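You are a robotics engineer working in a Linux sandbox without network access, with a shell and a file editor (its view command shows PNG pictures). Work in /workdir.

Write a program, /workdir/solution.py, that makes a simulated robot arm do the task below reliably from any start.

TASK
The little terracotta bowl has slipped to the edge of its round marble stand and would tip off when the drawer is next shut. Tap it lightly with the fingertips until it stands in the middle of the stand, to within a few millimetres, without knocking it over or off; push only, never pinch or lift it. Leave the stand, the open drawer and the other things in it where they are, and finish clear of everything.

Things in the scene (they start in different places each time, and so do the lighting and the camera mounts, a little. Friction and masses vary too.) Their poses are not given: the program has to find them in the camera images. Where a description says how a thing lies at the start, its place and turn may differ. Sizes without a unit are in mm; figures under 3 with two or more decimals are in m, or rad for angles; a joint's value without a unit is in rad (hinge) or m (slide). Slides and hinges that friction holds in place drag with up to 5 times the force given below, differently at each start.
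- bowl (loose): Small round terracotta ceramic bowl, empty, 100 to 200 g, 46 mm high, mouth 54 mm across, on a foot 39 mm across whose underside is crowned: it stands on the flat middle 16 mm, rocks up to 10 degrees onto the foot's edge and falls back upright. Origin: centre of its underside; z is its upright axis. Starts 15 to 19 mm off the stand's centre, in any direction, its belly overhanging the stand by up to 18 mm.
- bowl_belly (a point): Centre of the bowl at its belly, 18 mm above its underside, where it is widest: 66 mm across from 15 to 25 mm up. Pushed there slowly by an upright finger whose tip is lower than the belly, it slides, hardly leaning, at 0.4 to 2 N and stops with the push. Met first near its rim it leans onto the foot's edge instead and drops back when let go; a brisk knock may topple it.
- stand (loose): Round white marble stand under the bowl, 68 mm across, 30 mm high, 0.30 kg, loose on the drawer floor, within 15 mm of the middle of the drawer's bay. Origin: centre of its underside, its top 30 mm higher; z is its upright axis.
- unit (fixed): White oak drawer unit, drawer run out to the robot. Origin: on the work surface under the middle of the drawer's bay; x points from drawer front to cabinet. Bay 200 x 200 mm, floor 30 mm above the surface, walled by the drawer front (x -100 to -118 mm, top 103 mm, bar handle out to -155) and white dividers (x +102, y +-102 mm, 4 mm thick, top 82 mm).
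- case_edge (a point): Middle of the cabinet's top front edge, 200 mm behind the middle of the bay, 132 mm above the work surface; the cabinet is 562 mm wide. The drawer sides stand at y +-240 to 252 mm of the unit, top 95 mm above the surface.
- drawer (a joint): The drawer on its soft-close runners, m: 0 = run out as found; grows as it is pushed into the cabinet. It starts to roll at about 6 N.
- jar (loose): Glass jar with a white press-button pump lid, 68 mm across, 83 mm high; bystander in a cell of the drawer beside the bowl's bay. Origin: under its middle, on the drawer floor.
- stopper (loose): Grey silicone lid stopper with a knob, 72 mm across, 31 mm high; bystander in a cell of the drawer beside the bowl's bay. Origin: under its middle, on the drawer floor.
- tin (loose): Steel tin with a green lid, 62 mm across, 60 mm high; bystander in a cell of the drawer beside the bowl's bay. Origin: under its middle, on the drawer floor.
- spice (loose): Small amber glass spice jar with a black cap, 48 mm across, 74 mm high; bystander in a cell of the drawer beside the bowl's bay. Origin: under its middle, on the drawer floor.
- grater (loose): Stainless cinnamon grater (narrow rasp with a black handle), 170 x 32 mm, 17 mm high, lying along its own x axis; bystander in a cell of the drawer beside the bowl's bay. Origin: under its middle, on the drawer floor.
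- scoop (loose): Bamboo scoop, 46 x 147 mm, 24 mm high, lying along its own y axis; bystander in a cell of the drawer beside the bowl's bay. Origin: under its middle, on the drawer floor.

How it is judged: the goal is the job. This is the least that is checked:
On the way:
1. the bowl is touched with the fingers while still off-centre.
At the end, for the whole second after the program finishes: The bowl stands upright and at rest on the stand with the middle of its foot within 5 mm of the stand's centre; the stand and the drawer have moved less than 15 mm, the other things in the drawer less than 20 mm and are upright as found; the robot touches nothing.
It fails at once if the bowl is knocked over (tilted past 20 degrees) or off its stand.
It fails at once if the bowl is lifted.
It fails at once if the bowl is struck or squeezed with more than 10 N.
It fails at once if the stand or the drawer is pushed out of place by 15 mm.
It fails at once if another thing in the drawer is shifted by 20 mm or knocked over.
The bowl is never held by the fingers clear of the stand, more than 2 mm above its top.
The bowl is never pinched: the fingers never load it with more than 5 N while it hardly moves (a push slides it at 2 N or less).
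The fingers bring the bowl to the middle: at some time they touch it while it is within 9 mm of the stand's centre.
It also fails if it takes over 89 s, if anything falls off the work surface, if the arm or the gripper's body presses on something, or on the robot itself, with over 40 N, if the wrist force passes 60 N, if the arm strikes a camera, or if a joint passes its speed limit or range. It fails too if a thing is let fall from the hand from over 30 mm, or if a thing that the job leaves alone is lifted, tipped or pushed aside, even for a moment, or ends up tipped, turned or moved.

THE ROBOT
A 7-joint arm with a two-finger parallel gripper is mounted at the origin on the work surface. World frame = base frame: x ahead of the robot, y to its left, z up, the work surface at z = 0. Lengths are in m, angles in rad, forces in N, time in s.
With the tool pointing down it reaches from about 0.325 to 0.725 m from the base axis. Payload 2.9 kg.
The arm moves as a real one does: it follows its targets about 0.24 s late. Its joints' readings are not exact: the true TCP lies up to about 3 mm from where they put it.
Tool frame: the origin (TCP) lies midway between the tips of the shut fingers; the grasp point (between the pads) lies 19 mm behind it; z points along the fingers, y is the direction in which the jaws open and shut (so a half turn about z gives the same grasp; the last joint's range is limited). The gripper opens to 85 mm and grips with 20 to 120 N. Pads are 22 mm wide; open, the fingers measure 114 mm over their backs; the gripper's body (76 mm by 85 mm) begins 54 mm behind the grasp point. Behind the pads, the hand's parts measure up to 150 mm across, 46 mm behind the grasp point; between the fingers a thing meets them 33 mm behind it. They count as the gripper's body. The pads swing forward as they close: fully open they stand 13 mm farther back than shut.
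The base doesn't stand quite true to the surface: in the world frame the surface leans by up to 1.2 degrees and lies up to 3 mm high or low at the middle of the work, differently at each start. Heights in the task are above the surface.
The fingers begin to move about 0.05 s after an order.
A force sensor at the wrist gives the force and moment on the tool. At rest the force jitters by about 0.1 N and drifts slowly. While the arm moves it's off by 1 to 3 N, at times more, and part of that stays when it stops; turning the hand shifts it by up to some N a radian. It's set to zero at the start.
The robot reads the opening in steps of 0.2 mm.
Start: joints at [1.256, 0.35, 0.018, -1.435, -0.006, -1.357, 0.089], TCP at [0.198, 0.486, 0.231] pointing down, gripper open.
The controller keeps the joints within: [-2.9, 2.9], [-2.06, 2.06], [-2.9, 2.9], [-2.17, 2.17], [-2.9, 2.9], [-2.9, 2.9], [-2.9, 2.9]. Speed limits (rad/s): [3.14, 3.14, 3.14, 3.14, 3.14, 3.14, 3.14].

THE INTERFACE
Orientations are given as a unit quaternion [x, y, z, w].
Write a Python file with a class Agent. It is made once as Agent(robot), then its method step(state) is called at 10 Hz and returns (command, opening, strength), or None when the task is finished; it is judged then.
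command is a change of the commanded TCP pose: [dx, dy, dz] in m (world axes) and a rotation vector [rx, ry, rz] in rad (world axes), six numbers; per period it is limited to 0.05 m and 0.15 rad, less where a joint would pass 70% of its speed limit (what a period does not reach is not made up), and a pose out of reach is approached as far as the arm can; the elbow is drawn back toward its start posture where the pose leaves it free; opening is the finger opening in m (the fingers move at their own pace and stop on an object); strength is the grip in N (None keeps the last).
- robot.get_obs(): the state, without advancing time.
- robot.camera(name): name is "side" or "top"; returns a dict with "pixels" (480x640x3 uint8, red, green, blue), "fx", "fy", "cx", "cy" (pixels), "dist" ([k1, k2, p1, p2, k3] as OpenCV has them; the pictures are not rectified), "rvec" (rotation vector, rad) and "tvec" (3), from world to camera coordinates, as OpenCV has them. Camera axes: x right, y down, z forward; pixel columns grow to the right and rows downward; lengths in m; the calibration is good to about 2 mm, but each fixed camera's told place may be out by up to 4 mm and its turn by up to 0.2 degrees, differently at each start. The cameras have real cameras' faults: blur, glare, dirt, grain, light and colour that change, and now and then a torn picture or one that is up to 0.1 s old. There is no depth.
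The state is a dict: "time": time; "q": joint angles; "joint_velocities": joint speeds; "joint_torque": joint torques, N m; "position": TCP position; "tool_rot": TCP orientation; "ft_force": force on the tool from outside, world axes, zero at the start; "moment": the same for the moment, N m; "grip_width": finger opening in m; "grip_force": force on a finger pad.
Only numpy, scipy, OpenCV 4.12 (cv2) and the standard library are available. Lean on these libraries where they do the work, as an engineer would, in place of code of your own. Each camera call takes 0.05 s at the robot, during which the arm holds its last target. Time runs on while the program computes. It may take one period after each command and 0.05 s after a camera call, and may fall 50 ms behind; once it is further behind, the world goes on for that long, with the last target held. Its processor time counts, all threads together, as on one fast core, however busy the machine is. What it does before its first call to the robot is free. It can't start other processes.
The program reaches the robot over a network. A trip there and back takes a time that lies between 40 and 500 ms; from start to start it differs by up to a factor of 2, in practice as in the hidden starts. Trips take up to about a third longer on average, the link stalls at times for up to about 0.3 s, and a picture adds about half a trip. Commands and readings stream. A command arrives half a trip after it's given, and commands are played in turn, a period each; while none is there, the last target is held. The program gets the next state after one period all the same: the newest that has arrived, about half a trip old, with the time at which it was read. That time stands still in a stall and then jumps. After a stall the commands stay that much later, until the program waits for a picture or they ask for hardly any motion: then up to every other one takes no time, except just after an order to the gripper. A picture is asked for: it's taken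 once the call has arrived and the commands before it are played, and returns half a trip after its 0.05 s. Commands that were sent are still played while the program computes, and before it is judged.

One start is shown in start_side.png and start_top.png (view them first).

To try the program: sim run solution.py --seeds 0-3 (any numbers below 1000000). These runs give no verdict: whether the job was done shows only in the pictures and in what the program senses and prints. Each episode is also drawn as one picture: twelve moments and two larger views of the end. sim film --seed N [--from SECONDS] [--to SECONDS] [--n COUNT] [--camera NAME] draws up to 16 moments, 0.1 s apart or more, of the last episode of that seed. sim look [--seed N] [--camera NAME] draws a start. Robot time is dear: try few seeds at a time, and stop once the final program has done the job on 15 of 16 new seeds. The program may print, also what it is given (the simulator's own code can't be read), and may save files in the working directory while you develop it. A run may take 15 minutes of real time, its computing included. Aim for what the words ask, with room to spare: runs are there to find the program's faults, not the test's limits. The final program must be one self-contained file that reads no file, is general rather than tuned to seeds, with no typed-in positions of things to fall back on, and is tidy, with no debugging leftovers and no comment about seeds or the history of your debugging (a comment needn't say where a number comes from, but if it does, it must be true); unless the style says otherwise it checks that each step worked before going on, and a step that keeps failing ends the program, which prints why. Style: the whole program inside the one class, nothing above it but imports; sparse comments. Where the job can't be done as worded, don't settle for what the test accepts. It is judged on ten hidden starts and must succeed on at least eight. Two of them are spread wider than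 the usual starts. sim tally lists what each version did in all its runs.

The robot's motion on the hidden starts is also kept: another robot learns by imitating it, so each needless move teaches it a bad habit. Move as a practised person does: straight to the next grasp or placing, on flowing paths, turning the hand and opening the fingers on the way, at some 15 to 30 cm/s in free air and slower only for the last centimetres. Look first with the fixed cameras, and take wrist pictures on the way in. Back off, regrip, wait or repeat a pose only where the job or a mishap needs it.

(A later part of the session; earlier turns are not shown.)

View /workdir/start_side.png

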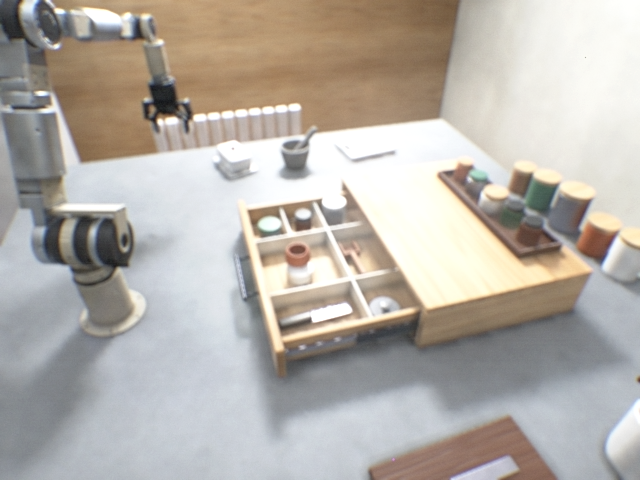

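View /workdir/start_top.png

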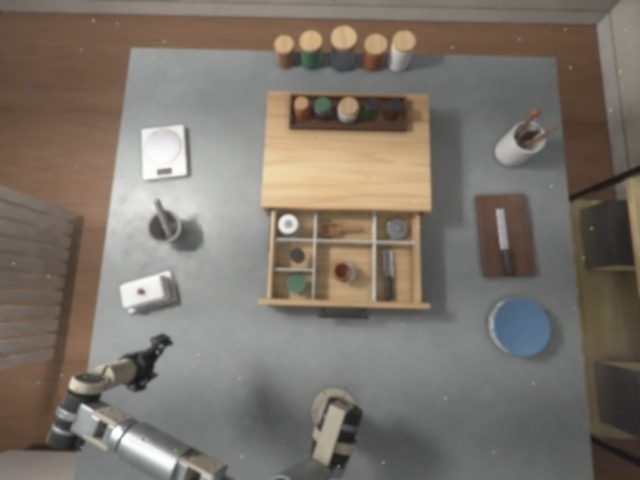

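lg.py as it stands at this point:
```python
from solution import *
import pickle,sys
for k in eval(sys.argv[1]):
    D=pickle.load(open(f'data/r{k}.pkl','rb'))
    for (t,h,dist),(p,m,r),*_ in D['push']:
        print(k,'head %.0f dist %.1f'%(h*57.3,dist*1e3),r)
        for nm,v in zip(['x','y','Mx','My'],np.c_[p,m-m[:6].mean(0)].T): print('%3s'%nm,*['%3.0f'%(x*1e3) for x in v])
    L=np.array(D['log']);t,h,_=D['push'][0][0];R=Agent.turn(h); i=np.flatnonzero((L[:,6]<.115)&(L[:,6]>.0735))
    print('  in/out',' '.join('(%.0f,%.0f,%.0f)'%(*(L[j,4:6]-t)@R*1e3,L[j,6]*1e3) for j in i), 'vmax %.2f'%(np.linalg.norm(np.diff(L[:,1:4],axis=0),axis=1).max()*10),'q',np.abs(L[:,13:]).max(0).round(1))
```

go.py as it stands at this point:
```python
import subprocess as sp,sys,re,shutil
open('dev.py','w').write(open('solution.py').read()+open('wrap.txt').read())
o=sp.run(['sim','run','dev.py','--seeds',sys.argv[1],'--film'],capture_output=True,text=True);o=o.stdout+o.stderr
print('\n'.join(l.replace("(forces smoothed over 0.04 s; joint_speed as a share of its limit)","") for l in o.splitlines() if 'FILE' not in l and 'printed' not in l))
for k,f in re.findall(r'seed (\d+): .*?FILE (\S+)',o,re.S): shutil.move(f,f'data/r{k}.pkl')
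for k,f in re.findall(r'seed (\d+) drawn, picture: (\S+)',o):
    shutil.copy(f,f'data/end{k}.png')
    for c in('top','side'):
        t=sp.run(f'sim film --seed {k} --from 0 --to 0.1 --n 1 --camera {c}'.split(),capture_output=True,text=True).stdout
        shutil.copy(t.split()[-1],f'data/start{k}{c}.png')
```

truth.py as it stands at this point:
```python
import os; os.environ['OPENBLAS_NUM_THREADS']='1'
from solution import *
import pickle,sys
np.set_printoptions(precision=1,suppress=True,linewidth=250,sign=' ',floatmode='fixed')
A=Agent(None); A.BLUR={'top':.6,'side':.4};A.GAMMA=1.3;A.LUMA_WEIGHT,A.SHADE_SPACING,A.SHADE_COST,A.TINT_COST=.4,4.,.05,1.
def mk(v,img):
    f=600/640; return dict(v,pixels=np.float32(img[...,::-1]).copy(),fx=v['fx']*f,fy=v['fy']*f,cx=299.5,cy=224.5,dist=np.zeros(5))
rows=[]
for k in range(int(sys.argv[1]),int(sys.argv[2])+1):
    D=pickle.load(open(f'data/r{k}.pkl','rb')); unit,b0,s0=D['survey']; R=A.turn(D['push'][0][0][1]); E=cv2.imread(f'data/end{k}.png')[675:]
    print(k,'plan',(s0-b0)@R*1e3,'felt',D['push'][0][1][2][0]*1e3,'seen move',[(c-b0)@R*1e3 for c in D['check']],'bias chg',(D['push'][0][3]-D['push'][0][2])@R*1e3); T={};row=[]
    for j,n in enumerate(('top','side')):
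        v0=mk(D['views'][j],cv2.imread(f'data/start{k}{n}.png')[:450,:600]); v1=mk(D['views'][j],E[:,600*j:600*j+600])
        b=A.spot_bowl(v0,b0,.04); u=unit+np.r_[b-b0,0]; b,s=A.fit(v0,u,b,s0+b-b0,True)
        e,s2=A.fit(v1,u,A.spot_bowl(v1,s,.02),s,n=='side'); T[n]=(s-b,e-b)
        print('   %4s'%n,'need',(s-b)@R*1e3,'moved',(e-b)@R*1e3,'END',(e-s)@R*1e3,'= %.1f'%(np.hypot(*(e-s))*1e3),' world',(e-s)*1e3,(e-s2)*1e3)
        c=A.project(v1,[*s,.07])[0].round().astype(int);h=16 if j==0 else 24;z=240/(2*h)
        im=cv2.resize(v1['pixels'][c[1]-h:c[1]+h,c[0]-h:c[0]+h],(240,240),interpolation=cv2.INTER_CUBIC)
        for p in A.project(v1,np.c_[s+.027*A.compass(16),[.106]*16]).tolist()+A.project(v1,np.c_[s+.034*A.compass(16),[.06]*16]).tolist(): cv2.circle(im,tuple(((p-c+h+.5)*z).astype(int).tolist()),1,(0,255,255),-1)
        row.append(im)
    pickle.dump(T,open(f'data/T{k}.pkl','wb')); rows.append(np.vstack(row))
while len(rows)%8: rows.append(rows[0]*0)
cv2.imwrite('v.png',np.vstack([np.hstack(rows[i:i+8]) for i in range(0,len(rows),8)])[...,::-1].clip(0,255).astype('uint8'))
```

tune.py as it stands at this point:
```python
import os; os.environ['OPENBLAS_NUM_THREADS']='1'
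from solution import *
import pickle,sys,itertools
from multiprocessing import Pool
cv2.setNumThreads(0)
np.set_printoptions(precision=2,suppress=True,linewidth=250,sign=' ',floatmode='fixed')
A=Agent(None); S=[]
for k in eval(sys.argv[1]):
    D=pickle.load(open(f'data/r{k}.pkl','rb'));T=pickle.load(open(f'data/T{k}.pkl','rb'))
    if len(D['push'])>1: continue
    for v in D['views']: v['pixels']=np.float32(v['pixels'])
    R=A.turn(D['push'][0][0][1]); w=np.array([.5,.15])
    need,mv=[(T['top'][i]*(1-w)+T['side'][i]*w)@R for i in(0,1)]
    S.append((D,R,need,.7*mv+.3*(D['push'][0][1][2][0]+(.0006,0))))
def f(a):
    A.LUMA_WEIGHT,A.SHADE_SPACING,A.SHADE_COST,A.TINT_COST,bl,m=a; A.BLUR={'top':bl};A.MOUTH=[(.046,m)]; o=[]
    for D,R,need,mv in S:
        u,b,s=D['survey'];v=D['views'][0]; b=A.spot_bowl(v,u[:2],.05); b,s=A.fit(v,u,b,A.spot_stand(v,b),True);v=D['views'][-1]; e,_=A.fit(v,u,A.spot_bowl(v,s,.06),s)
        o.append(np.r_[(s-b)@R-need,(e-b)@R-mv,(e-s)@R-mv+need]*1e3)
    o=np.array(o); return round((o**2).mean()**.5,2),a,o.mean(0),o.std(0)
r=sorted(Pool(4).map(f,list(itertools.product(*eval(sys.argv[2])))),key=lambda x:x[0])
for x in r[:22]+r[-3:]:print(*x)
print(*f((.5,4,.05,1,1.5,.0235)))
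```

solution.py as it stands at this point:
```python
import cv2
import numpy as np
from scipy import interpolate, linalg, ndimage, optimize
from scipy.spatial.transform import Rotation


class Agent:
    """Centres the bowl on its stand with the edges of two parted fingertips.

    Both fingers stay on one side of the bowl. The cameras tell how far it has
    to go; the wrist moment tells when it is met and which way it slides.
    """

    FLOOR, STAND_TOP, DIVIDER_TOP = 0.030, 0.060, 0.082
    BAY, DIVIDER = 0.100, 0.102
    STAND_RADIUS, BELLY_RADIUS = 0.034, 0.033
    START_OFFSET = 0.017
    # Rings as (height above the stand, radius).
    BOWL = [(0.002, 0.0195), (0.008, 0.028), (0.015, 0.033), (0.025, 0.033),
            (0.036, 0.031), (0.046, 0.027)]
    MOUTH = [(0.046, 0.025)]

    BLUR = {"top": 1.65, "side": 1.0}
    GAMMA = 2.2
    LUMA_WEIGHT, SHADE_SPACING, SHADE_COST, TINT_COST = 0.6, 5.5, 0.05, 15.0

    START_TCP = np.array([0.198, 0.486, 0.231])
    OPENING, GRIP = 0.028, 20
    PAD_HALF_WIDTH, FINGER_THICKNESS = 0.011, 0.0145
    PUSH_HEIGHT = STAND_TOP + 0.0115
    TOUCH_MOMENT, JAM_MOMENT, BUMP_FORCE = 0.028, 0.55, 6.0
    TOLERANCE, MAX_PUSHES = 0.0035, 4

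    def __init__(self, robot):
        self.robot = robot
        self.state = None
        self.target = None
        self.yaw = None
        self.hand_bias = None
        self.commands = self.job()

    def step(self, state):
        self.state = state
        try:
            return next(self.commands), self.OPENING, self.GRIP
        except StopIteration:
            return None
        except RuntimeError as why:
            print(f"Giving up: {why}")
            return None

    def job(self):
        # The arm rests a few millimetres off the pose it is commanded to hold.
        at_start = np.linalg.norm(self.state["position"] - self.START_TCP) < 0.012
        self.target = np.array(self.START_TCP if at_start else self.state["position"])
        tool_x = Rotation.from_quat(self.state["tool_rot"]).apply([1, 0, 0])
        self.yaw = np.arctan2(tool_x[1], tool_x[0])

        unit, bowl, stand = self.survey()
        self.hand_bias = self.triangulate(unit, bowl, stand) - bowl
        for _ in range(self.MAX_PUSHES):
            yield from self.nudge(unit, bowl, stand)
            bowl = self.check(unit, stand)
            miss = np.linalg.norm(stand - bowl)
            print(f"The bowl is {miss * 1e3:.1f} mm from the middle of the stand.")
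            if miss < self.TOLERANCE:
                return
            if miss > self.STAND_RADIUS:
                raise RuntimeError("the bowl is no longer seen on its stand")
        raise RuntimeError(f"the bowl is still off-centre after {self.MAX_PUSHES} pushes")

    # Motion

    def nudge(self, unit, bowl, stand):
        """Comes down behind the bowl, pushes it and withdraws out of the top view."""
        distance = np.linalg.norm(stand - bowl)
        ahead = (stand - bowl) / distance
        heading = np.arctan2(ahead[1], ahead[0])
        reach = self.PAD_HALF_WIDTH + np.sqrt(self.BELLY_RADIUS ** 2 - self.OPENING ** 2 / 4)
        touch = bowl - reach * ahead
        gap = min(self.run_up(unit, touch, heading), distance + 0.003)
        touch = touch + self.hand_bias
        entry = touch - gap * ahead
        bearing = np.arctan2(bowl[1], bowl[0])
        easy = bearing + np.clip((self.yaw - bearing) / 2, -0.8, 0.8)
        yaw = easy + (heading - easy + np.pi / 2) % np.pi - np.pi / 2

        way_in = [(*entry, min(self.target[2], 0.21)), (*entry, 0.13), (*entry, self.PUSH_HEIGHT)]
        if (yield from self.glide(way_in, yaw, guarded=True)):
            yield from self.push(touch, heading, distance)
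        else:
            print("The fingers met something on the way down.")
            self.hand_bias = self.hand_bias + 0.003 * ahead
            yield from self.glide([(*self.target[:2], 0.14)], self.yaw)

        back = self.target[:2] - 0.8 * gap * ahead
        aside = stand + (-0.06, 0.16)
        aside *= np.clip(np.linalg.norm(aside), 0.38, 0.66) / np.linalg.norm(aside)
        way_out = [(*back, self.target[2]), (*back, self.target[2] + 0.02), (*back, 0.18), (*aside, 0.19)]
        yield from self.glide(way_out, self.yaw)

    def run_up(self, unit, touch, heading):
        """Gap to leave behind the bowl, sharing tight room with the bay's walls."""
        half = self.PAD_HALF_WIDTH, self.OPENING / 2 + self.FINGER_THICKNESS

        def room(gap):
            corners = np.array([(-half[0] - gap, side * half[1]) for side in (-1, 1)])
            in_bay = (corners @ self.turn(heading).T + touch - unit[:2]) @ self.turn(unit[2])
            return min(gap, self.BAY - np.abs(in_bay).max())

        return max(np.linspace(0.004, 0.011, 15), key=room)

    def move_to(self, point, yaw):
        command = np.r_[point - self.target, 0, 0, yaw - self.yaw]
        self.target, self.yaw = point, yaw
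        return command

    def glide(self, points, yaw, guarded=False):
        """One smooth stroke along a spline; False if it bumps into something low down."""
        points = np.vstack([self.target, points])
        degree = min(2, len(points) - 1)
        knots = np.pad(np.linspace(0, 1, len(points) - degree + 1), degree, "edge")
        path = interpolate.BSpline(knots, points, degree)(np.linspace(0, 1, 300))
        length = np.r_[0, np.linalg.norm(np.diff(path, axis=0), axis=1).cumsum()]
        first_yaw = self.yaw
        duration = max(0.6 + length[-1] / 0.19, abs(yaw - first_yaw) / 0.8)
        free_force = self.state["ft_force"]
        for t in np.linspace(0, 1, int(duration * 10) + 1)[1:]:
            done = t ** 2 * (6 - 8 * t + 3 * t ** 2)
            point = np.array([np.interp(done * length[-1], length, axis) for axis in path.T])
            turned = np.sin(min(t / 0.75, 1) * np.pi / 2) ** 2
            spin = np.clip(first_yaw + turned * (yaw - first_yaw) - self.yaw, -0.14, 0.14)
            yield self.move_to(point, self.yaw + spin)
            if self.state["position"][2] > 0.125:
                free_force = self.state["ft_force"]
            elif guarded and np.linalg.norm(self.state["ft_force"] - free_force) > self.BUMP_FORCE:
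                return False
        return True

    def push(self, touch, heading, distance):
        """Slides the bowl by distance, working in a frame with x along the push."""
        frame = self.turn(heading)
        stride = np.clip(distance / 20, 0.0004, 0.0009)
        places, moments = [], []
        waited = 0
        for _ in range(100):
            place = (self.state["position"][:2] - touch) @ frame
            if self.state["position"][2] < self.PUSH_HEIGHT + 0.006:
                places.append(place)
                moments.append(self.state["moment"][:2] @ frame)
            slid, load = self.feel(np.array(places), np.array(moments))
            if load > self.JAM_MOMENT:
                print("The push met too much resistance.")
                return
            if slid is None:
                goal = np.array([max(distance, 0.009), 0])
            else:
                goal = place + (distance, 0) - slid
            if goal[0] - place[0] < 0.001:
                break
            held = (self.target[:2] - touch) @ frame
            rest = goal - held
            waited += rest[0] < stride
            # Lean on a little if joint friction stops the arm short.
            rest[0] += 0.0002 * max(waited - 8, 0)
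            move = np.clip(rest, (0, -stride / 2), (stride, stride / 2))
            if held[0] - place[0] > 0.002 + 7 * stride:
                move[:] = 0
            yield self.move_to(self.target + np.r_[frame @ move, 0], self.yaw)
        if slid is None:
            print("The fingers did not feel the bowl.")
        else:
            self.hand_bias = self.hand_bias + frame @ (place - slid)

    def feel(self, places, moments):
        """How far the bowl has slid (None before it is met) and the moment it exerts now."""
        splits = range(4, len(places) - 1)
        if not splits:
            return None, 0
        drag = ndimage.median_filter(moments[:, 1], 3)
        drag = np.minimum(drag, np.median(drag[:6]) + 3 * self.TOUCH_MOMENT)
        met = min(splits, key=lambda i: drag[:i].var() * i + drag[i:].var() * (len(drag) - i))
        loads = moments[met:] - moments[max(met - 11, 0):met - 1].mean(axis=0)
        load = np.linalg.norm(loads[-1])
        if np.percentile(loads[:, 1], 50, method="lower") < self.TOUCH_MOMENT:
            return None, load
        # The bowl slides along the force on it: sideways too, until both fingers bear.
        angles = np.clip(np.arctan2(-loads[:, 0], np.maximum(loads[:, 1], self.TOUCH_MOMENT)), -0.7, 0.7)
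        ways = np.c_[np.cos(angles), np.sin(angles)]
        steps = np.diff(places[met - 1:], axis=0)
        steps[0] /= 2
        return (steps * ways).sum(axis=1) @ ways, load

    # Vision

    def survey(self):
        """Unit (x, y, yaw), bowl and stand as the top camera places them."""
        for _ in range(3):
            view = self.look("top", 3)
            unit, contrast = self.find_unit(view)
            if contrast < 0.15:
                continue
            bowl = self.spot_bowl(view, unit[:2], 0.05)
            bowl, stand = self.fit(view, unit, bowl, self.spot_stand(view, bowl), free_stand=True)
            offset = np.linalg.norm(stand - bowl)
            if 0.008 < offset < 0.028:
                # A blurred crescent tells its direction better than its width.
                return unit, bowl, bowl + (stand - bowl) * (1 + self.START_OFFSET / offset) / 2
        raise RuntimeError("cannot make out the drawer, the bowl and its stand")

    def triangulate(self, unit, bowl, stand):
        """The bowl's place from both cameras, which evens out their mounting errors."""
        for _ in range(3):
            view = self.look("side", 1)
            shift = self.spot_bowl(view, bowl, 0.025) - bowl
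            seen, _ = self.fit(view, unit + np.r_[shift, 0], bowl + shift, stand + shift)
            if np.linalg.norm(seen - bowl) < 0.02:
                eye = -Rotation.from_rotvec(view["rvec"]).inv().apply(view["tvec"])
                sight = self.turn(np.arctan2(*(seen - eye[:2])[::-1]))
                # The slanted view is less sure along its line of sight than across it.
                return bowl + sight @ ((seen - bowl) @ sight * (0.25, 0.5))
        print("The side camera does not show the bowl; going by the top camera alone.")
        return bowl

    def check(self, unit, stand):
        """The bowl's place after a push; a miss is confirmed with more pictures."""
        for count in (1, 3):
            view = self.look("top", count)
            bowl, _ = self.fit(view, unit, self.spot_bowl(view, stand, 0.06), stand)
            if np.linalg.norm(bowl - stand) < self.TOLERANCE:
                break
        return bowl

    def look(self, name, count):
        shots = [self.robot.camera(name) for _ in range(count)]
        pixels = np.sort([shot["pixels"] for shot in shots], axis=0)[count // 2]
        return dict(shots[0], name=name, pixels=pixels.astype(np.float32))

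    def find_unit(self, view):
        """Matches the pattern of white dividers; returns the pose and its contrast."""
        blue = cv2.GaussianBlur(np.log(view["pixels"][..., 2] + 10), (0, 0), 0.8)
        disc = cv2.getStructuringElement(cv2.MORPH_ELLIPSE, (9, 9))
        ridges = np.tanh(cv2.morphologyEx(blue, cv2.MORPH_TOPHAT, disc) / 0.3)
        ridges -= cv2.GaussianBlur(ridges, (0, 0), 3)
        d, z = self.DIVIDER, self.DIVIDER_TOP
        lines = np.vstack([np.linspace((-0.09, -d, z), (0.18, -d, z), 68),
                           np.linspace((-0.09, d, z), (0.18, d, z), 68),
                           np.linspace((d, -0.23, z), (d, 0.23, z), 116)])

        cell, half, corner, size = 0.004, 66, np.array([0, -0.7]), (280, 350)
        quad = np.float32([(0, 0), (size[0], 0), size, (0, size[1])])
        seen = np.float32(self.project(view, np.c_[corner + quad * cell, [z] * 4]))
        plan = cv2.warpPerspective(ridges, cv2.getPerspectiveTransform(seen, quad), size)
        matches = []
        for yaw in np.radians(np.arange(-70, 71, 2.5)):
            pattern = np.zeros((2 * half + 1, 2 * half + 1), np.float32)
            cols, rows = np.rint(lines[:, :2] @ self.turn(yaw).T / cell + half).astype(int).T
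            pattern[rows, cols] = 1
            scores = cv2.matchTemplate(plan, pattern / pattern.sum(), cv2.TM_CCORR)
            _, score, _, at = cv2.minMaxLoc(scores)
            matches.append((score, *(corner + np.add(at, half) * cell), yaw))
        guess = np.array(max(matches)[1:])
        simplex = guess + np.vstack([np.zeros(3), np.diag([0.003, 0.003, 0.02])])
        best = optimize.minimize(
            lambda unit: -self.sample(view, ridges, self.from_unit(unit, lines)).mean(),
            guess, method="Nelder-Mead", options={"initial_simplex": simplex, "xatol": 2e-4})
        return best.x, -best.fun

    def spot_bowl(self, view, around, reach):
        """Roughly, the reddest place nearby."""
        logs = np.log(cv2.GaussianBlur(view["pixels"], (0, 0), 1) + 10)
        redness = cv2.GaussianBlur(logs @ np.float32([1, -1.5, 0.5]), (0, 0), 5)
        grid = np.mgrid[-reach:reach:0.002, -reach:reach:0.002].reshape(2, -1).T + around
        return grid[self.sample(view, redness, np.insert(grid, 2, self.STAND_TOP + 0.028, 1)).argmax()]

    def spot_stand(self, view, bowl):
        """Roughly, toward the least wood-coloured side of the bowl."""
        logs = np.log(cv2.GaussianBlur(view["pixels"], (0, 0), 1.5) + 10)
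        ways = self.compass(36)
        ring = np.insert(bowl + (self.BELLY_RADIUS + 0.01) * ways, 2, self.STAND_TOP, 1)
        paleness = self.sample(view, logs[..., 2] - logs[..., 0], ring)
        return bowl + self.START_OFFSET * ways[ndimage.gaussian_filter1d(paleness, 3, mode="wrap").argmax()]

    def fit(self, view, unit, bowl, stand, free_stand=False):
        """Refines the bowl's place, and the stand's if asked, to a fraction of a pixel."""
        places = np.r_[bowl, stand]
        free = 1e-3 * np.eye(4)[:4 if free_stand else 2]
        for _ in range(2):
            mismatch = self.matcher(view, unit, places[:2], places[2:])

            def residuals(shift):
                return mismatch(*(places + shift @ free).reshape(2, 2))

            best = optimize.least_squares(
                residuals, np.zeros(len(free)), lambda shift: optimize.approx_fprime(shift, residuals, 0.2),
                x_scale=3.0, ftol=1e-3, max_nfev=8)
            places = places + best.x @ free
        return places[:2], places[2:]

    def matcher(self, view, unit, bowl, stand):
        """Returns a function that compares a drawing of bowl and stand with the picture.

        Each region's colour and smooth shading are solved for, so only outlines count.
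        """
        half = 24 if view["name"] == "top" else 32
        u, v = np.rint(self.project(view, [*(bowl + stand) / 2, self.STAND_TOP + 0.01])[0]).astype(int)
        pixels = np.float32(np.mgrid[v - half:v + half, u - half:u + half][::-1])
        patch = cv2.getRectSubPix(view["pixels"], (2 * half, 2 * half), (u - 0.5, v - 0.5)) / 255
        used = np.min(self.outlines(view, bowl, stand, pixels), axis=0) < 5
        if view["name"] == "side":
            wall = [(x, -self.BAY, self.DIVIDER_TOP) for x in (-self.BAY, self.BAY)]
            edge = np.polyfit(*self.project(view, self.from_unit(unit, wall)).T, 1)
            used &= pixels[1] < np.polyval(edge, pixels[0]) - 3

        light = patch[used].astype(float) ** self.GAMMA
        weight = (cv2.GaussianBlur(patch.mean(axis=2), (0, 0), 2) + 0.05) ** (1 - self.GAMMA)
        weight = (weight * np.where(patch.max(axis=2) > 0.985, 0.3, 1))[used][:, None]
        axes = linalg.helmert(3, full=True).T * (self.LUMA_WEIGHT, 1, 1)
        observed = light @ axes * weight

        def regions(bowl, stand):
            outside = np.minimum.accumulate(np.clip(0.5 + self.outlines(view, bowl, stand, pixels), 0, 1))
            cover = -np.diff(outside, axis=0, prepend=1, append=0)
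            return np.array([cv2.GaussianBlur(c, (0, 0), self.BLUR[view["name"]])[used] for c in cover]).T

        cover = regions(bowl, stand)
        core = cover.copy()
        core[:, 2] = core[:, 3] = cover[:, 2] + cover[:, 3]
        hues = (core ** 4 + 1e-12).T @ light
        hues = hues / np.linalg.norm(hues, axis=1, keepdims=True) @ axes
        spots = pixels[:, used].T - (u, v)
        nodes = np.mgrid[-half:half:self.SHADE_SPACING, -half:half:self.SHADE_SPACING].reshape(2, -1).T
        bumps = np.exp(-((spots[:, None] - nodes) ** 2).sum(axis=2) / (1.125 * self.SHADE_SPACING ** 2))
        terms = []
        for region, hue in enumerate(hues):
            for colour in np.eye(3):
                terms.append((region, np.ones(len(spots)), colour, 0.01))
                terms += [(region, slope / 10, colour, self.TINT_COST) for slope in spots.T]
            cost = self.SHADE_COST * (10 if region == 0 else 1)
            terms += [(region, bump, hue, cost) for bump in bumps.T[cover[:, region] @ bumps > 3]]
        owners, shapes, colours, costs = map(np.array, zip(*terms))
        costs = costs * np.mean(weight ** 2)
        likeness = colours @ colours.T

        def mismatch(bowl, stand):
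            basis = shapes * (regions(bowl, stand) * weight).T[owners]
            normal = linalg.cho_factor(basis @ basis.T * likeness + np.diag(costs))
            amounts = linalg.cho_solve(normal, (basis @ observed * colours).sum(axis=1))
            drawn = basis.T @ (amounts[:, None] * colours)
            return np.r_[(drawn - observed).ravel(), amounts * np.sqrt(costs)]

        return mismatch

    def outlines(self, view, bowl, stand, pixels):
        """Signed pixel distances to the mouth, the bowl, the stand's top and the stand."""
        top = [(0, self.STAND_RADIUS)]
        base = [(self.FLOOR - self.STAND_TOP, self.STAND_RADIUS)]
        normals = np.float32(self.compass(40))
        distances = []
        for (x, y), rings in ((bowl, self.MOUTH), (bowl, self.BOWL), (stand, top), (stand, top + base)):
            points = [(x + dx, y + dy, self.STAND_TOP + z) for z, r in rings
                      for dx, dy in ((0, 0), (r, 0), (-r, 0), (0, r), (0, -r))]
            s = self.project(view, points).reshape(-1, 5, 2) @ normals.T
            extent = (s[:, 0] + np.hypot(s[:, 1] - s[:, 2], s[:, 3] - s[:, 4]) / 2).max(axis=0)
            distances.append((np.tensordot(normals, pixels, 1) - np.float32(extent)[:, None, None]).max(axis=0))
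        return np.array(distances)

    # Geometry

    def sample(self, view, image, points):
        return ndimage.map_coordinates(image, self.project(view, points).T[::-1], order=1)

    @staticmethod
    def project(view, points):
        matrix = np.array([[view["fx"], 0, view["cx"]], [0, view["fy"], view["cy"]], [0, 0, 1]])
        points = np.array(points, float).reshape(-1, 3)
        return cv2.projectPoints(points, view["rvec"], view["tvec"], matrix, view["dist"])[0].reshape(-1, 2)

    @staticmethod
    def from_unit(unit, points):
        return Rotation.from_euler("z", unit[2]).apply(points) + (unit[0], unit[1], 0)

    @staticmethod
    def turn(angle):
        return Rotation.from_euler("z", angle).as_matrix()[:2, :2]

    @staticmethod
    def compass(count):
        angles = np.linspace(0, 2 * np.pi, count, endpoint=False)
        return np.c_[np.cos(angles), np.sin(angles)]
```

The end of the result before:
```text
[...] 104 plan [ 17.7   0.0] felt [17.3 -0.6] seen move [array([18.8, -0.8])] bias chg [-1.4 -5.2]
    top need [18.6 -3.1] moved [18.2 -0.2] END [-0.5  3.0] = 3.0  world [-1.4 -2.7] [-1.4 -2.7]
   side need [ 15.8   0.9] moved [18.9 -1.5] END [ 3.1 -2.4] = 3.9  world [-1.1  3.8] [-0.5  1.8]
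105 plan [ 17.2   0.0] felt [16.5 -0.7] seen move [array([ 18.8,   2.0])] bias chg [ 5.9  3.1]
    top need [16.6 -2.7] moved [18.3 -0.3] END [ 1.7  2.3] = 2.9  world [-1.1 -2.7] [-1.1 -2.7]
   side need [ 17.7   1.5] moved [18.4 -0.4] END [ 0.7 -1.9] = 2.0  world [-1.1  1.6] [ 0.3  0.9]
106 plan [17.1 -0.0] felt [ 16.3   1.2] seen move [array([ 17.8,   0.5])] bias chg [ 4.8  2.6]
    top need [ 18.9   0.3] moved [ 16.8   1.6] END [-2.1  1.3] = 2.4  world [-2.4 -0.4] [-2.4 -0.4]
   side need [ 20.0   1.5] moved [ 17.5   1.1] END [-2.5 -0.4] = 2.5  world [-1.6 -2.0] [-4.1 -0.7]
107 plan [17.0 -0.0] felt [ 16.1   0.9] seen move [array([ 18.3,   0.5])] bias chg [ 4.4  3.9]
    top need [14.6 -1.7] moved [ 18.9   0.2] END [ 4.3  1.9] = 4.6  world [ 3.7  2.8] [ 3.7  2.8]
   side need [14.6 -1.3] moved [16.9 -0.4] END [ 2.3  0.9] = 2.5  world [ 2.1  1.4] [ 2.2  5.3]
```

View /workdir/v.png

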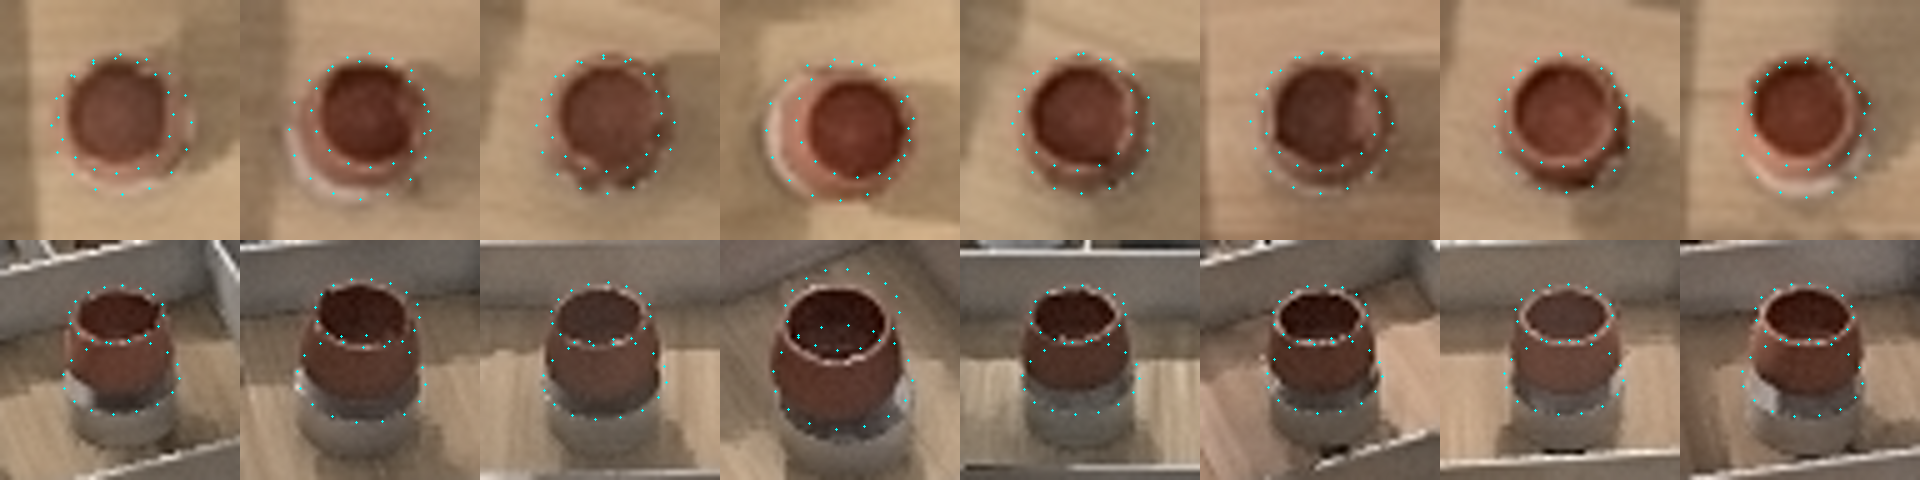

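```bash
cd /workdir; python3 lg.py "[100,103,106]" | grep -v in/out; cat > ab.py <<'E'
import os; os.environ['OPENBLAS_NUM_THREADS']='1'
from solution import *
import pickle,sys
np.set_printoptions(precision=1,suppress=True,linewidth=250,sign=' ',floatmode='fixed')
A=Agent(None);X=[];Y=[]
for k in eval(sys.argv[1]):
    D=pickle.load(open(f'data/r{k}.pkl','rb'));u,b,s=D['survey'];v=D['views'][1];v['pixels']=np.float32(v['pixels'])
    sh=A.spot_bowl(v,b,.025)-b; e=(A.fit(v,u+np.r_[sh,0],b+sh,s+sh)[0]-b)*1e3; h=D['push'][0][3]*1e3; n=A.turn(D['push'][0][0][1])[:,0]
    print(k,b*1e3,'side-top',e,'rough',sh*1e3,'hand-top',h,'n',n,'raw',2*np.hypot(*(s-b))*1e3-17,'stand in bay',(s-u[:2])@A.turn(u[2])*1e3)
    X+=[[1,0,e[0],0,n[0],-n[1]],[0,1,0,e[1],n[1],n[0]]];Y+=list(h)
X=np.array(X);c=np.linalg.lstsq(X,Y,rcond=None)[0];print(c.round(2).tolist(),(X@c-Y).reshape(-1,2).std(0))
E
python3 ab.py "[*range(8),10,11,12,*range(100,108)]"
```

```text
100 head -33 dist 18.4 (array([ 0.01763741, -0.00333593]), np.float64(0.05775424585122309))
  x -14 -13 -13 -12 -11 -11 -10  -9  -8  -7  -6  -6  -5  -4  -4  -3  -2  -0   1   2   3   4   5   6   7   8   9  10  10  11  12  13  14  15  15  16  16
  y   2   2   1   0  -0  -0  -1  -1  -0  -0  -1  -1  -1  -1  -1  -1  -1  -0  -0  -0  -0  -0   0   1   1   2   2   2   3   3   3   4   4   4   5   5   6
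 Mx  -3  -8   3   3   3   2   6   5   5  -0  -0   3   4   4  25  16  14  15  20  15  17  17  15  10  21  21  20  22  14  26  27  27  21  -6 -11 -17 -15
 My   3 -11   3   0   3   1   3   2  -1  -0   3   0   0  -0  49  52  58  58  58  58  57  59  57  56  60  57  59  56  66  54  63  58  55  59  59  53  56
103 head -120 dist 17.8 (array([ 0.01701864, -0.00210309]), np.float64(0.08282969939763968))
  x -11 -11 -11 -11 -11 -10  -9  -9  -8  -7  -6  -5  -5  -4  -3  -2  -1   0   1   2   3   3   4   4   4   4   6   8   9  11  11  12  13  14  15  16  17  18  18  20  20  21
  y  -1  -1  -1  -1  -1  -1  -1  -1  -1  -1  -1  -1  -1  -1  -1  -1  -1  -1  -1  -1  -1  -1  -1  -1  -1  -1  -1  -1  -1  -1  -1  -1  -1  -0  -0   0   1   1   1   1   2   2
 Mx   1  -1  -4   3  -4   5  -0  -3   2  -6 -11 -10  -9  -1  -5  -5 -11  -5   3 -10 -16  10  18  24  20   8  14   3  11   5  10   9  16   5  15  10  13  10 -24 -33 -34 -40
 My  -6  -3  -2   0   5   5  13  13   6   3   4  -0   0   2  -2  -1  -3  -6  -1  -1  -4  78  60  47  22  90  69  75  72  66  67  65  65  63  58  65  63  69  75  69  79  75
106 head 41 dist 17.1 (array([0.01630578, 0.00123669]), np.float64(0.08884847732912071))
  x  -9 -10 -10 -10 -10 -10  -9  -8  -8  -7  -6  -5  -5  -3  -2  -1  -0   1   2   3   4   4   5   6   7   8   9   9  10  11  12  13  14  15  16  16  17  18  19  20  21  21
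  y   1   1   1   1   1   1   1   1   1   1   1   1   2   1   1   1   1   1   1   1   0   1   1   1   1   1   1   1   1   1   1   2   2   3   3   3   4   4   4   4   4   4
 Mx  -1  -0  -1   7  -2  -2  -3  -6   1  -1  -3  -6  21  -4   1  -7   3   0   6   3  -2   5  23  37  28  28  31  27  31 -10 -40 -28 -28 -47 -48 -53 -54 -27 -16 -10   1   4
 My   2   2   2  -0  -4  -1  -2  -6  -4   2  -4  -1  23  -9 -12 -11  -1  -8  -8  -1  34  50  75  66  75  70  71  75  84  85  90  96  93  83  84  81  80  90  89  90  88  85
0 [ 535.0 -121.6] side-top [-3.8 -4.9] rough [ 1.0  9.0] hand-top [-2.7 -0.6] n [ 0.2 -1.0] raw 18.926035219010245 stand in bay [ 7.0  6.1]
1 [ 492.7  206.3] side-top [ 5.5 -9.6] rough [ 5.0 -9.0] hand-top [ 0.3 -4.9] n [-0.7  0.7] raw 18.34443668985105 stand in bay [-3.1 -2.0]
2 [ 542.6   12.7] side-top [-3.9  2.9] rough [-1.0 15.0] hand-top [-5.3  2.4] n [ 0.9  0.4] raw 15.766993663107115 stand in bay [ 3.5  2.2]
3 [491.9 -12.7] side-top [-1.4 -3.6] rough [ 3.0  9.0] hand-top [ 2.4  3.8] n [ 0.8  0.5] raw 19.88446711192732 stand in bay [-6.2 -4.3]
4 [567.6 -17.4] side-top [ 0.8  7.0] rough [  3.0  19.0] hand-top [ 3.1  4.7] n [ 0.7  0.7] raw 18.027156893419757 stand in bay [ 3.6 -4.1]
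5 [ 548.7  165.3] side-top [ 0.7  6.8] rough [  3.0  13.0] hand-top [ 0.4  4.8] n [ 0.9  0.5] raw 19.79863188210291 stand in bay [-8.4 -2.8]
6 [ 539.4   87.0] side-top [ 3.5  8.6] rough [  7.0  23.0] hand-top [-0.2  4.5] n [-0.1  1.0] raw 18.320020369603817 stand in bay [ 12.0   1.2]
7 [ 499.0  175.6] side-top [-0.6 11.1] rough [  1.0  15.0] hand-top [ 0.9  2.1] n [ 0.6 -0.8] raw 17.95316337360235 stand in bay [-0.8  7.0]
10 [501.0 -56.7] side-top [-1.2  7.1] rough [  1.0  13.0] hand-top [ 2.7  4.1] n [ 0.7 -0.7] raw 16.28334420570689 stand in bay [ 4.0 -7.6]
11 [ 504.2   18.2] side-top [ 2.0  2.1] rough [  1.0 -11.0] hand-top [ 7.1  4.7] n [ 0.6  0.8] raw 20.852317646269114 stand in bay [-7.1  6.2]
12 [ 526.5  128.0] side-top [-8.3  0.1] rough [-7.0  7.0] hand-top [-0.5  1.2] n [ 0.7  0.7] raw 18.10026924536941 stand in bay [-3.6 -7.3]
100 [ 478.8   88.5] side-top [-1.1 -1.3] rough [ 1.0  7.0] hand-top [ 3.3  8.2] n [ 0.8 -0.5] raw 19.793204565086953 stand in bay [ 13.8   2.9]
101 [ 586.7 -107.3] side-top [ 0.0 -4.5] rough [ 3.0  9.0] hand-top [ 1.6  1.5] n [-0.5  0.9] raw 18.492869416515113 stand in bay [-2.2  6.6]
102 [ 493.4    6.1] side-top [ -2.1 -14.4] rough [ -5.0 -17.0] hand-top [-3.4 -3.9] n [-1.0 -0.0] raw 18.293543473302563 stand in bay [ 6.7 -1.7]
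103 [ 484.2 -181.1] side-top [-4.7 -3.5] rough [  1.0  11.0] hand-top [-0.5 -6.3] n [-0.5 -0.9] raw 18.512560836977954 stand in bay [ 5.5 -9.0]
104 [ 546.2   62.9] side-top [-0.6 -2.6] rough [-1.0  1.0] hand-top [ 4.1  2.7] n [-0.8  0.6] raw 18.476159187124026 stand in bay [ 0.2  3.0]
105 [ 511.7   47.2] side-top [-4.4 -3.3] rough [-5.0 -9.0] hand-top [-7.0 -4.9] n [-1.0 -0.2] raw 17.343804744956834 stand in bay [-2.6 -7.8]
106 [ 510.9    2.8] side-top [-0.2 -2.6] rough [ 3.0  5.0] hand-top [ 2.0  4.4] n [ 0.8  0.7] raw 17.273309768357464 stand in bay [ 9.5 -9.1]
107 [ 546.9    0.3] side-top [-4.9  2.0] rough [-1.0 13.0] hand-top [ 0.9  5.7] n [ 1.0  0.2] raw 16.90327534562261 stand in bay [ 3.5 -6.6]
[1.18, 1.19, 0.64, 0.28, 1.78, 1.48] [ 2.8  2.5]
```

```bash
cd /workdir; python3 - <<'E'
s=open('solution.py').read()
def r(a,b):
    global s
    assert s.count(a)==1,a; s=s.replace(a,b)
r("core[:, 2] = core[:, 3] = cover[:, 2] + cover[:, 3]","core[:, 3] = core[:, 4] = cover[:, 3] + cover[:, 4]  # the stand is of one marble")
r("MOUTH = [(0.046, 0.025)]","MOUTH, RIM = [(0.046, 0.025)], [(0.046, 0.027)]\n    RIMC=10")
r("((bowl, self.MOUTH), (bowl, self.BOWL), (stand, top), (stand, top + base))","bodies")
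r("        normals = np.float32","        bodies = (bowl, self.MOUTH), (bowl, self.RIM), (bowl, self.BOWL), (stand, top), (stand, top + base)\n        normals = np.float32")
r("the mouth, the bowl,","the mouth, the rim, the bowl,")
r("(10 if region == 0 else 1)","(self.RIMC if region < 2 else 1)")
open('sol2.py','w').write(s)
E
cat > ref.py <<'E'
import os; os.environ['OPENBLAS_NUM_THREADS']='1'
from sol2 import *
import pickle,sys,itertools
from multiprocessing import Pool
cv2.setNumThreads(0)
np.set_printoptions(precision=1,suppress=True,linewidth=250,sign=' ',floatmode='fixed')
A=Agent(None)
def mk(v,img):
    f=600/640; return dict(v,pixels=cv2.GaussianBlur(np.float32(img[...,::-1]).copy(),(0,0),.6),fx=v['fx']*f,fy=v['fy']*f,cx=299.5,cy=224.5,dist=np.zeros(5))
def one(k):
    D=pickle.load(open(f'data/r{k}.pkl','rb')); unit,b0,s0=D['survey']; E=cv2.imread(f'data/end{k}.png')[675:];T={}
    for j,n in enumerate(('top','side')):
        v0=mk(D['views'][j],cv2.imread(f'data/start{k}{n}.png')[:450,:600]); v1=mk(D['views'][j],E[:,600*j:600*j+600])
        b=A.spot_bowl(v0,b0,.04)
        if j:
            c=[A.fit(v0,unit+np.r_[x-b0,0],x,s0+x-b0)[0] for x in (b+(0,d) for d in(-.008,.008))]
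            b=min(c,key=lambda x:np.mean(A.matcher(v0,unit+np.r_[x-b0,0],x,s0+x-b0)(x,s0+x-b0)**2))
        u=unit+np.r_[b-b0,0]; b,s=A.fit(v0,u,b,s0+b-b0,True)
        e,_=A.fit(v1,u,s,s); T[n]=(s-b,e-b)
    return T
def setp(a):
    A.GAMMA,A.LUMA_WEIGHT,A.SHADE_SPACING,A.SHADE_COST,A.TINT_COST,m=a;A.MOUTH=[(.046,m)];A.BLUR={'top':.85,'side':.6}
def f(a):
    setp(a);T=[one(k) for k in [*range(8),10,11,12,*range(100,108)]]
    t=np.array([x['top'] for x in T])*1e3;s=np.array([x['side'] for x in T])*1e3;d=(t-s).reshape(-1,4);n=np.hypot(*t[:,0].T);n2=np.hypot(*s[:,0].T)
    return round(np.abs(d).clip(0,4).mean(),2),a,np.median(d,0),np.abs(d).clip(0,4).mean(0),np.r_[n.mean(),n.min(),n.max(),n2.mean(),n2.min(),n2.max()]
if __name__=='__main__':
  for x in sorted(Pool(4).map(f,list(itertools.product([1.01,2.2],[.5,1],[4,6],[.05,.3],[30],[.025]))),key=lambda x:x[0]):print(*x)
E
time python3 ref.py
```

```text
0.81 (1.01, 0.5, 6, 0.05, 30, 0.025) [-0.1 -0.4 -0.3 -0.2] [ 0.8  1.1  0.7  0.7] [ 17.0  12.8  19.9  17.3  14.2  20.2]
0.9 (1.01, 1, 6, 0.3, 30, 0.025) [-0.2 -0.4 -0.2 -0.4] [ 0.8  1.5  0.6  0.7] [ 16.3  12.2  19.0  17.3  13.8  21.5]
0.91 (1.01, 0.5, 4, 0.05, 30, 0.025) [-0.3 -0.0 -0.4 -0.2] [ 1.0  1.3  0.7  0.7] [ 17.0  10.9  20.2  17.6  14.2  20.7]
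0.91 (1.01, 0.5, 6, 0.3, 30, 0.025) [-0.3  0.4 -0.4 -0.3] [ 1.2  1.2  0.7  0.6] [ 16.4   8.3  19.5  17.4  15.2  21.3]
0.92 (2.2, 0.5, 6, 0.05, 30, 0.025) [-0.2 -0.4  0.2 -0.4] [ 0.9  1.5  0.6  0.6] [ 16.1  11.1  18.9  17.4  13.9  21.2]
0.96 (1.01, 0.5, 4, 0.3, 30, 0.025) [-0.1  0.4 -0.5 -0.3] [ 1.1  1.3  0.7  0.7] [ 16.4   8.5  19.5  17.5  15.5  20.8]
0.96 (1.01, 1, 4, 0.3, 30, 0.025) [-0.5 -0.5 -0.5 -0.6] [ 1.0  1.4  0.8  0.8] [ 16.2  12.0  18.7  17.3  14.6  20.5]
0.96 (2.2, 0.5, 4, 0.05, 30, 0.025) [-0.2 -0.2 -0.4 -0.3] [ 0.8  1.6  0.8  0.7] [ 16.3  12.2  19.3  17.7  14.2  20.5]
0.97 (2.2, 1, 4, 0.05, 30, 0.025) [ 0.0 -0.5 -0.6 -0.2] [ 0.8  1.6  0.7  0.7] [ 16.2  12.6  18.7  17.5  14.0  21.1]
0.98 (2.2, 1, 6, 0.3, 30, 0.025) [-0.5 -0.3 -0.2 -0.3] [ 1.1  1.5  0.7  0.6] [ 15.8   8.6  18.6  17.4  13.6  23.0]
0.99 (1.01, 1, 6, 0.05, 30, 0.025) [-0.5 -1.1 -0.2 -0.2] [ 1.0  1.5  0.7  0.7] [ 16.8  13.0  18.6  17.7  14.8  20.4]
1.02 (2.2, 1, 4, 0.3, 30, 0.025) [-0.1 -0.3 -0.3 -0.5] [ 1.1  1.7  0.7  0.6] [ 15.7  10.1  18.6  17.4  13.7  21.8]
1.03 (2.2, 1, 6, 0.05, 30, 0.025) [-0.2 -0.7  0.2 -0.6] [ 0.9  1.8  0.7  0.8] [ 16.2  12.3  18.5  17.3  13.7  20.9]
1.04 (1.01, 1, 4, 0.05, 30, 0.025) [-0.4 -0.9 -0.0 -0.6] [ 1.0  1.5  0.7  0.9] [ 16.7  13.0  18.7  17.6  14.3  20.2]
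1.07 (2.2, 0.5, 4, 0.3, 30, 0.025) [-0.5 -0.0 -0.6 -0.5] [ 1.3  1.7  0.8  0.6] [ 15.7   7.4  18.8  17.7  14.5  22.9]
1.17 (2.2, 0.5, 6, 0.3, 30, 0.025) [-0.8  0.4 -0.3 -0.2] [ 1.4  2.0  0.8  0.5] [ 15.8   7.3  22.0  17.8  14.2  22.8]

real	1m30.221s
user	5m48.483s
sys	0m1.384s
```

```bash
cd /workdir; cat > truth2.py <<'E'
from ref import *
setp((1.01,.5,6,.05,30,.025));ks=list(eval(sys.argv[1]));ims=[]
for k,T in zip(ks,Pool(4).map(one,ks)):
    pickle.dump(T,open(f'data/T{k}.pkl','wb'));D=pickle.load(open(f'data/r{k}.pkl','rb'));R=A.turn(D['push'][0][0][1]);u,b,s=D['survey']
    e=[(T[n][1]-T[n][0])*1e3 for n in T];w=np.array([.6,.4]);m=e[0]*(1-w)+e[1]*w
    print('%3d'%k,'plan %.1f'%(np.hypot(*(s-b))*1e3),'need',*[T[n][0]@R*1e3 for n in T],'felt',D['push'][0][1][2][0]*1e3,'moved',*[T[n][1]@R*1e3 for n in T],'END',m@R,'%.1f (top %.1f side %.1f)'%(np.hypot(*m),np.hypot(*e[0]),np.hypot(*e[1])))
    E=cv2.imread(f'data/end{k}.png')[675:];r=[]
    for j,h in((0,16),(1,26)):
        c=A.project(mk(D['views'][j],E),[*s,.068])[0].round().astype(int);r.append(cv2.resize(E[c[1]-h:c[1]+h,600*j+c[0]-h:600*j+c[0]+h],(240,240),interpolation=cv2.INTER_CUBIC))
    ims.append(np.vstack(r))
while len(ims)%8: ims.append(ims[0]*0)
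cv2.imwrite('v.png',np.vstack([np.hstack(ims[i:i+8]) for i in range(0,len(ims),8)]))
E
python3 truth2.py "[*range(8),10,11,12,*range(100,108)]"
sed -i 's/w=np.array(\[.5,.15\])/w=np.array([.6,.4])/; s/^print(\*f.*//' tune.py; python3 tune.py "[*range(8),*range(100,108)]" "[[.6],[5.5],[.05],[15],[1.65,1.8],[.025,.0255]]" | head -4
sed 's/from solution/from sol2/; s/,bl,m=a/,bl,m,A.RIMC=a/' tune.py > tune2.py; python3 tune2.py "[*range(8),*range(100,108)]" "[[.4,.8],[5.5,7],[.05,.15],[30],[1.55,1.7],[.024,.025],[10,300]]"
```

```text
  0 plan 18.0 need [ 16.5   1.0] [ 15.2   1.5] felt [ 17.2   0.2] moved [17.9 -1.5] [16.7 -0.8] END [ 1.5 -2.4] 2.8 (top 2.8 side 2.7)
  1 plan 17.7 need [17.8 -1.2] [19.1 -1.6] felt [ 16.8   0.1] moved [18.5 -0.1] [19.3 -0.6] END [ 0.5  1.0] 1.1 (top 1.4 side 1.0)
  2 plan 16.4 need [15.2 -0.6] [ 15.5   0.2] felt [ 15.4   0.6] moved [ 16.0   1.1] [ 16.6   1.0] END [ 1.0  1.3] 1.6 (top 1.9 side 1.3)
  3 plan 18.4 need [ 18.6   0.5] [ 18.7   1.8] felt [ 17.8   0.5] moved [18.4 -0.2] [ 18.9   0.8] END [ 0.1 -0.9] 0.9 (top 0.8 side 1.0)
  4 plan 17.5 need [ 17.7   0.1] [ 17.8   0.1] felt [ 16.7   1.1] moved [ 17.8   0.6] [18.8 -1.1] END [ 0.8 -0.5] 0.9 (top 0.5 side 1.6)
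  5 plan 18.4 need [12.8 -0.3] [ 16.5   1.6] felt [ 17.7   0.2] moved [ 17.3   0.9] [ 17.6   0.8] END [ 2.8  0.5] 2.8 (top 4.7 side 1.4)
  6 plan 17.7 need [18.4 -0.3] [18.6 -2.0] felt [ 17.1   0.4] moved [19.2 -1.3] [17.2 -1.5] END [-0.1 -0.1] 0.1 (top 1.3 side 1.5)
  7 plan 17.5 need [16.8 -2.1] [15.3 -1.5] felt [16.6 -0.0] moved [16.8 -1.6] [15.6 -1.2] END [ 0.2  0.4] 0.5 (top 0.5 side 0.5)
 10 plan 16.6 need [15.1 -1.6] [16.1 -3.0] felt [10.4 -1.9] moved [16.6 -2.0] [15.9 -0.7] END [ 0.9  0.8] 1.2 (top 1.5 side 2.3)
 11 plan 18.9 need [ 17.9   2.6] [ 18.8   4.1] felt [ 23.3   0.1] moved [ 17.0   4.2] [ 17.1   3.9] END [-1.1  0.7] 1.3 (top 1.8 side 1.6)
 12 plan 17.6 need [19.2 -5.3] [18.3 -4.7] felt [ 19.6   0.8] moved [18.4 -5.5] [19.9 -5.8] END [ 0.5 -0.9] 1.0 (top 0.8 side 1.9)
100 plan 18.4 need [17.8 -1.0] [16.8 -1.6] felt [17.6 -3.3] moved [18.3 -1.5] [17.4 -1.4] END [ 0.7 -0.2] 0.7 (top 0.7 side 0.7)
101 plan 17.7 need [17.8 -0.8] [17.1 -1.3] felt [17.3 -0.0] moved [ 16.9   0.2] [ 16.9   0.7] END [-0.5  1.6] 1.7 (top 1.3 side 2.1)
102 plan 17.6 need [19.0 -1.3] [17.1 -1.7] felt [17.1 -0.5] moved [ 19.5   1.3] [ 18.6   0.8] END [ 1.1  2.6] 2.8 (top 2.7 side 2.9)
103 plan 17.8 need [ 14.4   1.0] [ 17.0   1.3] felt [17.0 -2.1] moved [17.1 -2.0] [17.5 -3.1] END [ 1.8 -3.6] 4.1 (top 4.0 side 4.5)
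104 plan 17.7 need [18.5 -1.7] [17.5 -1.0] felt [17.3 -0.6] moved [18.9 -0.2] [ 18.9   0.7] END [ 0.9  1.6] 1.9 (top 1.5 side 2.1)
105 plan 17.2 need [16.9 -1.0] [16.9 -0.3] felt [16.5 -0.7] moved [ 18.7   0.2] [ 17.6   0.8] END [ 1.1  1.2] 1.7 (top 2.1 side 1.4)
106 plan 17.1 need [ 18.2   0.3] [ 20.2   1.0] felt [ 16.3   1.2] moved [ 18.0   0.4] [ 17.9   0.2] END [-1.1 -0.1] 1.1 (top 0.2 side 2.4)
107 plan 17.0 need [13.4 -1.4] [14.1 -1.1] felt [ 16.1   0.9] moved [ 18.3   0.2] [ 17.3   1.3] END [ 3.9  2.0] 4.4 (top 5.2 side 4.0)
1.22 (0.6, 5.5, 0.05, 15, 1.65, 0.0255) [ 0.79  0.38  0.29  0.56 -0.50  0.18] [ 1.46  1.00  0.81  0.86  1.19  1.21]
1.33 (0.6, 5.5, 0.05, 15, 1.65, 0.025) [ 0.85  0.39  0.23  0.70 -0.62  0.31] [ 1.63  1.02  0.89  0.81  1.52  1.15]
1.37 (0.6, 5.5, 0.05, 15, 1.8, 0.0255) [ 0.11  0.30  0.05  0.56 -0.06  0.26] [ 1.78  1.13  1.08  0.97  1.36  1.53]
1.53 (0.6, 5.5, 0.05, 15, 1.8, 0.025) [ 0.10  0.24 -0.03  0.67 -0.13  0.43] [ 2.13  1.14  1.15  1.10  1.62  1.51]
1.19 (0.8, 5.5, 0.05, 30, 1.7, 0.024, 10) [ 0.35  0.38  0.13  0.56 -0.22  0.18] [ 1.36  1.08  0.82  0.96  1.09  1.41]
1.22 (0.4, 5.5, 0.05, 30, 1.55, 0.024, 10) [ 1.05  0.38  0.29  0.48 -0.77  0.10] [ 1.32  0.96  0.79  0.83  1.15  1.20]
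1.22 (0.4, 5.5, 0.05, 30, 1.7, 0.024, 10) [ 0.41  0.39  0.07  0.50 -0.34  0.11] [ 1.57  1.06  0.74  0.72  1.34  1.33]
1.28 (0.8, 5.5, 0.05, 30, 1.55, 0.025, 300) [ 0.64  0.51  0.06  0.25 -0.58 -0.26] [ 1.68  1.05  0.77  0.97  1.29  1.29]
1.28 (0.8, 7, 0.05, 30, 1.55, 0.024, 10) [ 0.94  0.09  0.17  0.47 -0.77  0.37] [ 1.48  1.13  0.69  0.84  1.36  1.18]
1.3 (0.8, 5.5, 0.05, 30, 1.55, 0.024, 10) [ 1.04  0.42  0.09  0.74 -0.95  0.32] [ 1.16  0.96  1.06  0.91  1.15  1.35]
1.3 (0.8, 5.5, 0.05, 30, 1.7, 0.025, 10) [ 0.38  0.36  0.20  0.50 -0.18  0.15] [ 1.71  1.14  0.93  1.00  1.19  1.42]
1.31 (0.8, 5.5, 0.05, 30, 1.55, 0.025, 10) [ 1.28  0.43  0.28  0.69 -1.00  0.27] [ 1.37  0.94  0.84  0.71  1.33  1.09]
1.32 (0.8, 7, 0.05, 30, 1.55, 0.025, 300) [ 0.63  0.17  0.09  0.33 -0.55  0.16] [ 1.79  1.23  0.78  0.77  1.58  1.10]
1.33 (0.8, 7, 0.05, 30, 1.55, 0.025, 10) [ 1.02  0.04  0.32  0.40 -0.71  0.35] [ 1.49  1.30  0.78  1.04  1.27  1.20]
1.33 (0.8, 7, 0.05, 30, 1.7, 0.024, 10) [ 0.46  0.11 -0.05  0.55 -0.50  0.44] [ 1.70  1.16  0.77  0.83  1.64  1.21]
1.34 (0.4, 5.5, 0.05, 30, 1.7, 0.025, 10) [ 0.39  0.38  0.12  0.45 -0.27  0.08] [ 1.95  1.09  0.87  0.80  1.44  1.33]
1.35 (0.4, 5.5, 0.05, 30, 1.55, 0.025, 10) [ 1.21  0.37  0.36  0.35 -0.84 -0.02] [ 1.45  0.95  0.78  1.03  1.27  1.46]
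1.36 (0.8, 5.5, 0.05, 30, 1.7, 0.025, 300) [-0.05  0.44 -0.03  0.28  0.03 -0.17] [ 1.89  1.20  0.88  1.00  1.38  1.45]
1.37 (0.4, 5.5, 0.05, 30, 1.55, 0.025, 300) [ 0.79  0.40  0.18  0.15 -0.61 -0.25] [ 1.96  1.10  0.80  0.90  1.41  1.26]
1.39 (0.8, 5.5, 0.05, 30, 1.55, 0.024, 300) [ 0.51  0.41 -0.01  0.23 -0.52 -0.18] [ 2.00  1.03  0.75  0.95  1.64  1.28]
1.42 (0.8, 5.5, 0.05, 30, 1.7, 0.024, 300) [-0.07  0.40 -0.15  0.33 -0.08 -0.07] [ 2.05  1.15  0.79  0.96  1.68  1.40]
1.45 (0.4, 5.5, 0.05, 30, 1.55, 0.024, 300) [ 0.51  0.41  0.02  0.26 -0.50 -0.15] [ 2.17  1.17  0.89  0.87  1.61  1.28]
1.49 (0.8, 7, 0.05, 30, 1.55, 0.024, 300) [ 0.60  0.24 -0.02  0.37 -0.62  0.13] [ 2.28  1.13  0.89  0.77  1.84  1.03]
1.5 (0.8, 5.5, 0.15, 30, 1.55, 0.025, 10) [ 1.33  0.39  0.41  0.48 -0.92  0.08] [ 1.92  0.98  0.92  0.98  1.46  1.36]
1.52 (0.4, 5.5, 0.05, 30, 1.7, 0.024, 300) [-0.03  0.39 -0.00  0.35  0.03 -0.04] [ 2.36  1.20  0.86  0.88  1.78  1.39]
1.55 (0.4, 5.5, 0.05, 30, 1.7, 0.025, 300) [ 0.28  0.36 -0.02  0.29 -0.30 -0.08] [ 2.32  1.28  0.85  0.93  1.85  1.43]
2.28 (0.4, 7, 0.15, 30, 1.55, 0.025, 10) [ 2.28  0.16 -0.14  0.30 -2.42  0.14] [ 2.88  0.75  1.08  0.98  2.72  1.28]
2.29 (0.4, 7, 0.15, 30, 1.7, 0.025, 10) [ 1.78  0.23 -0.15  0.66 -1.93  0.43] [ 3.22  1.01  1.09  0.75  3.00  1.34]
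2.38 (0.8, 7, 0.15, 30, 1.7, 0.024, 300) [ 0.89  0.31 -0.14  0.13 -1.03 -0.18] [ 3.84  1.13  0.97  1.16  3.47  1.26]
```

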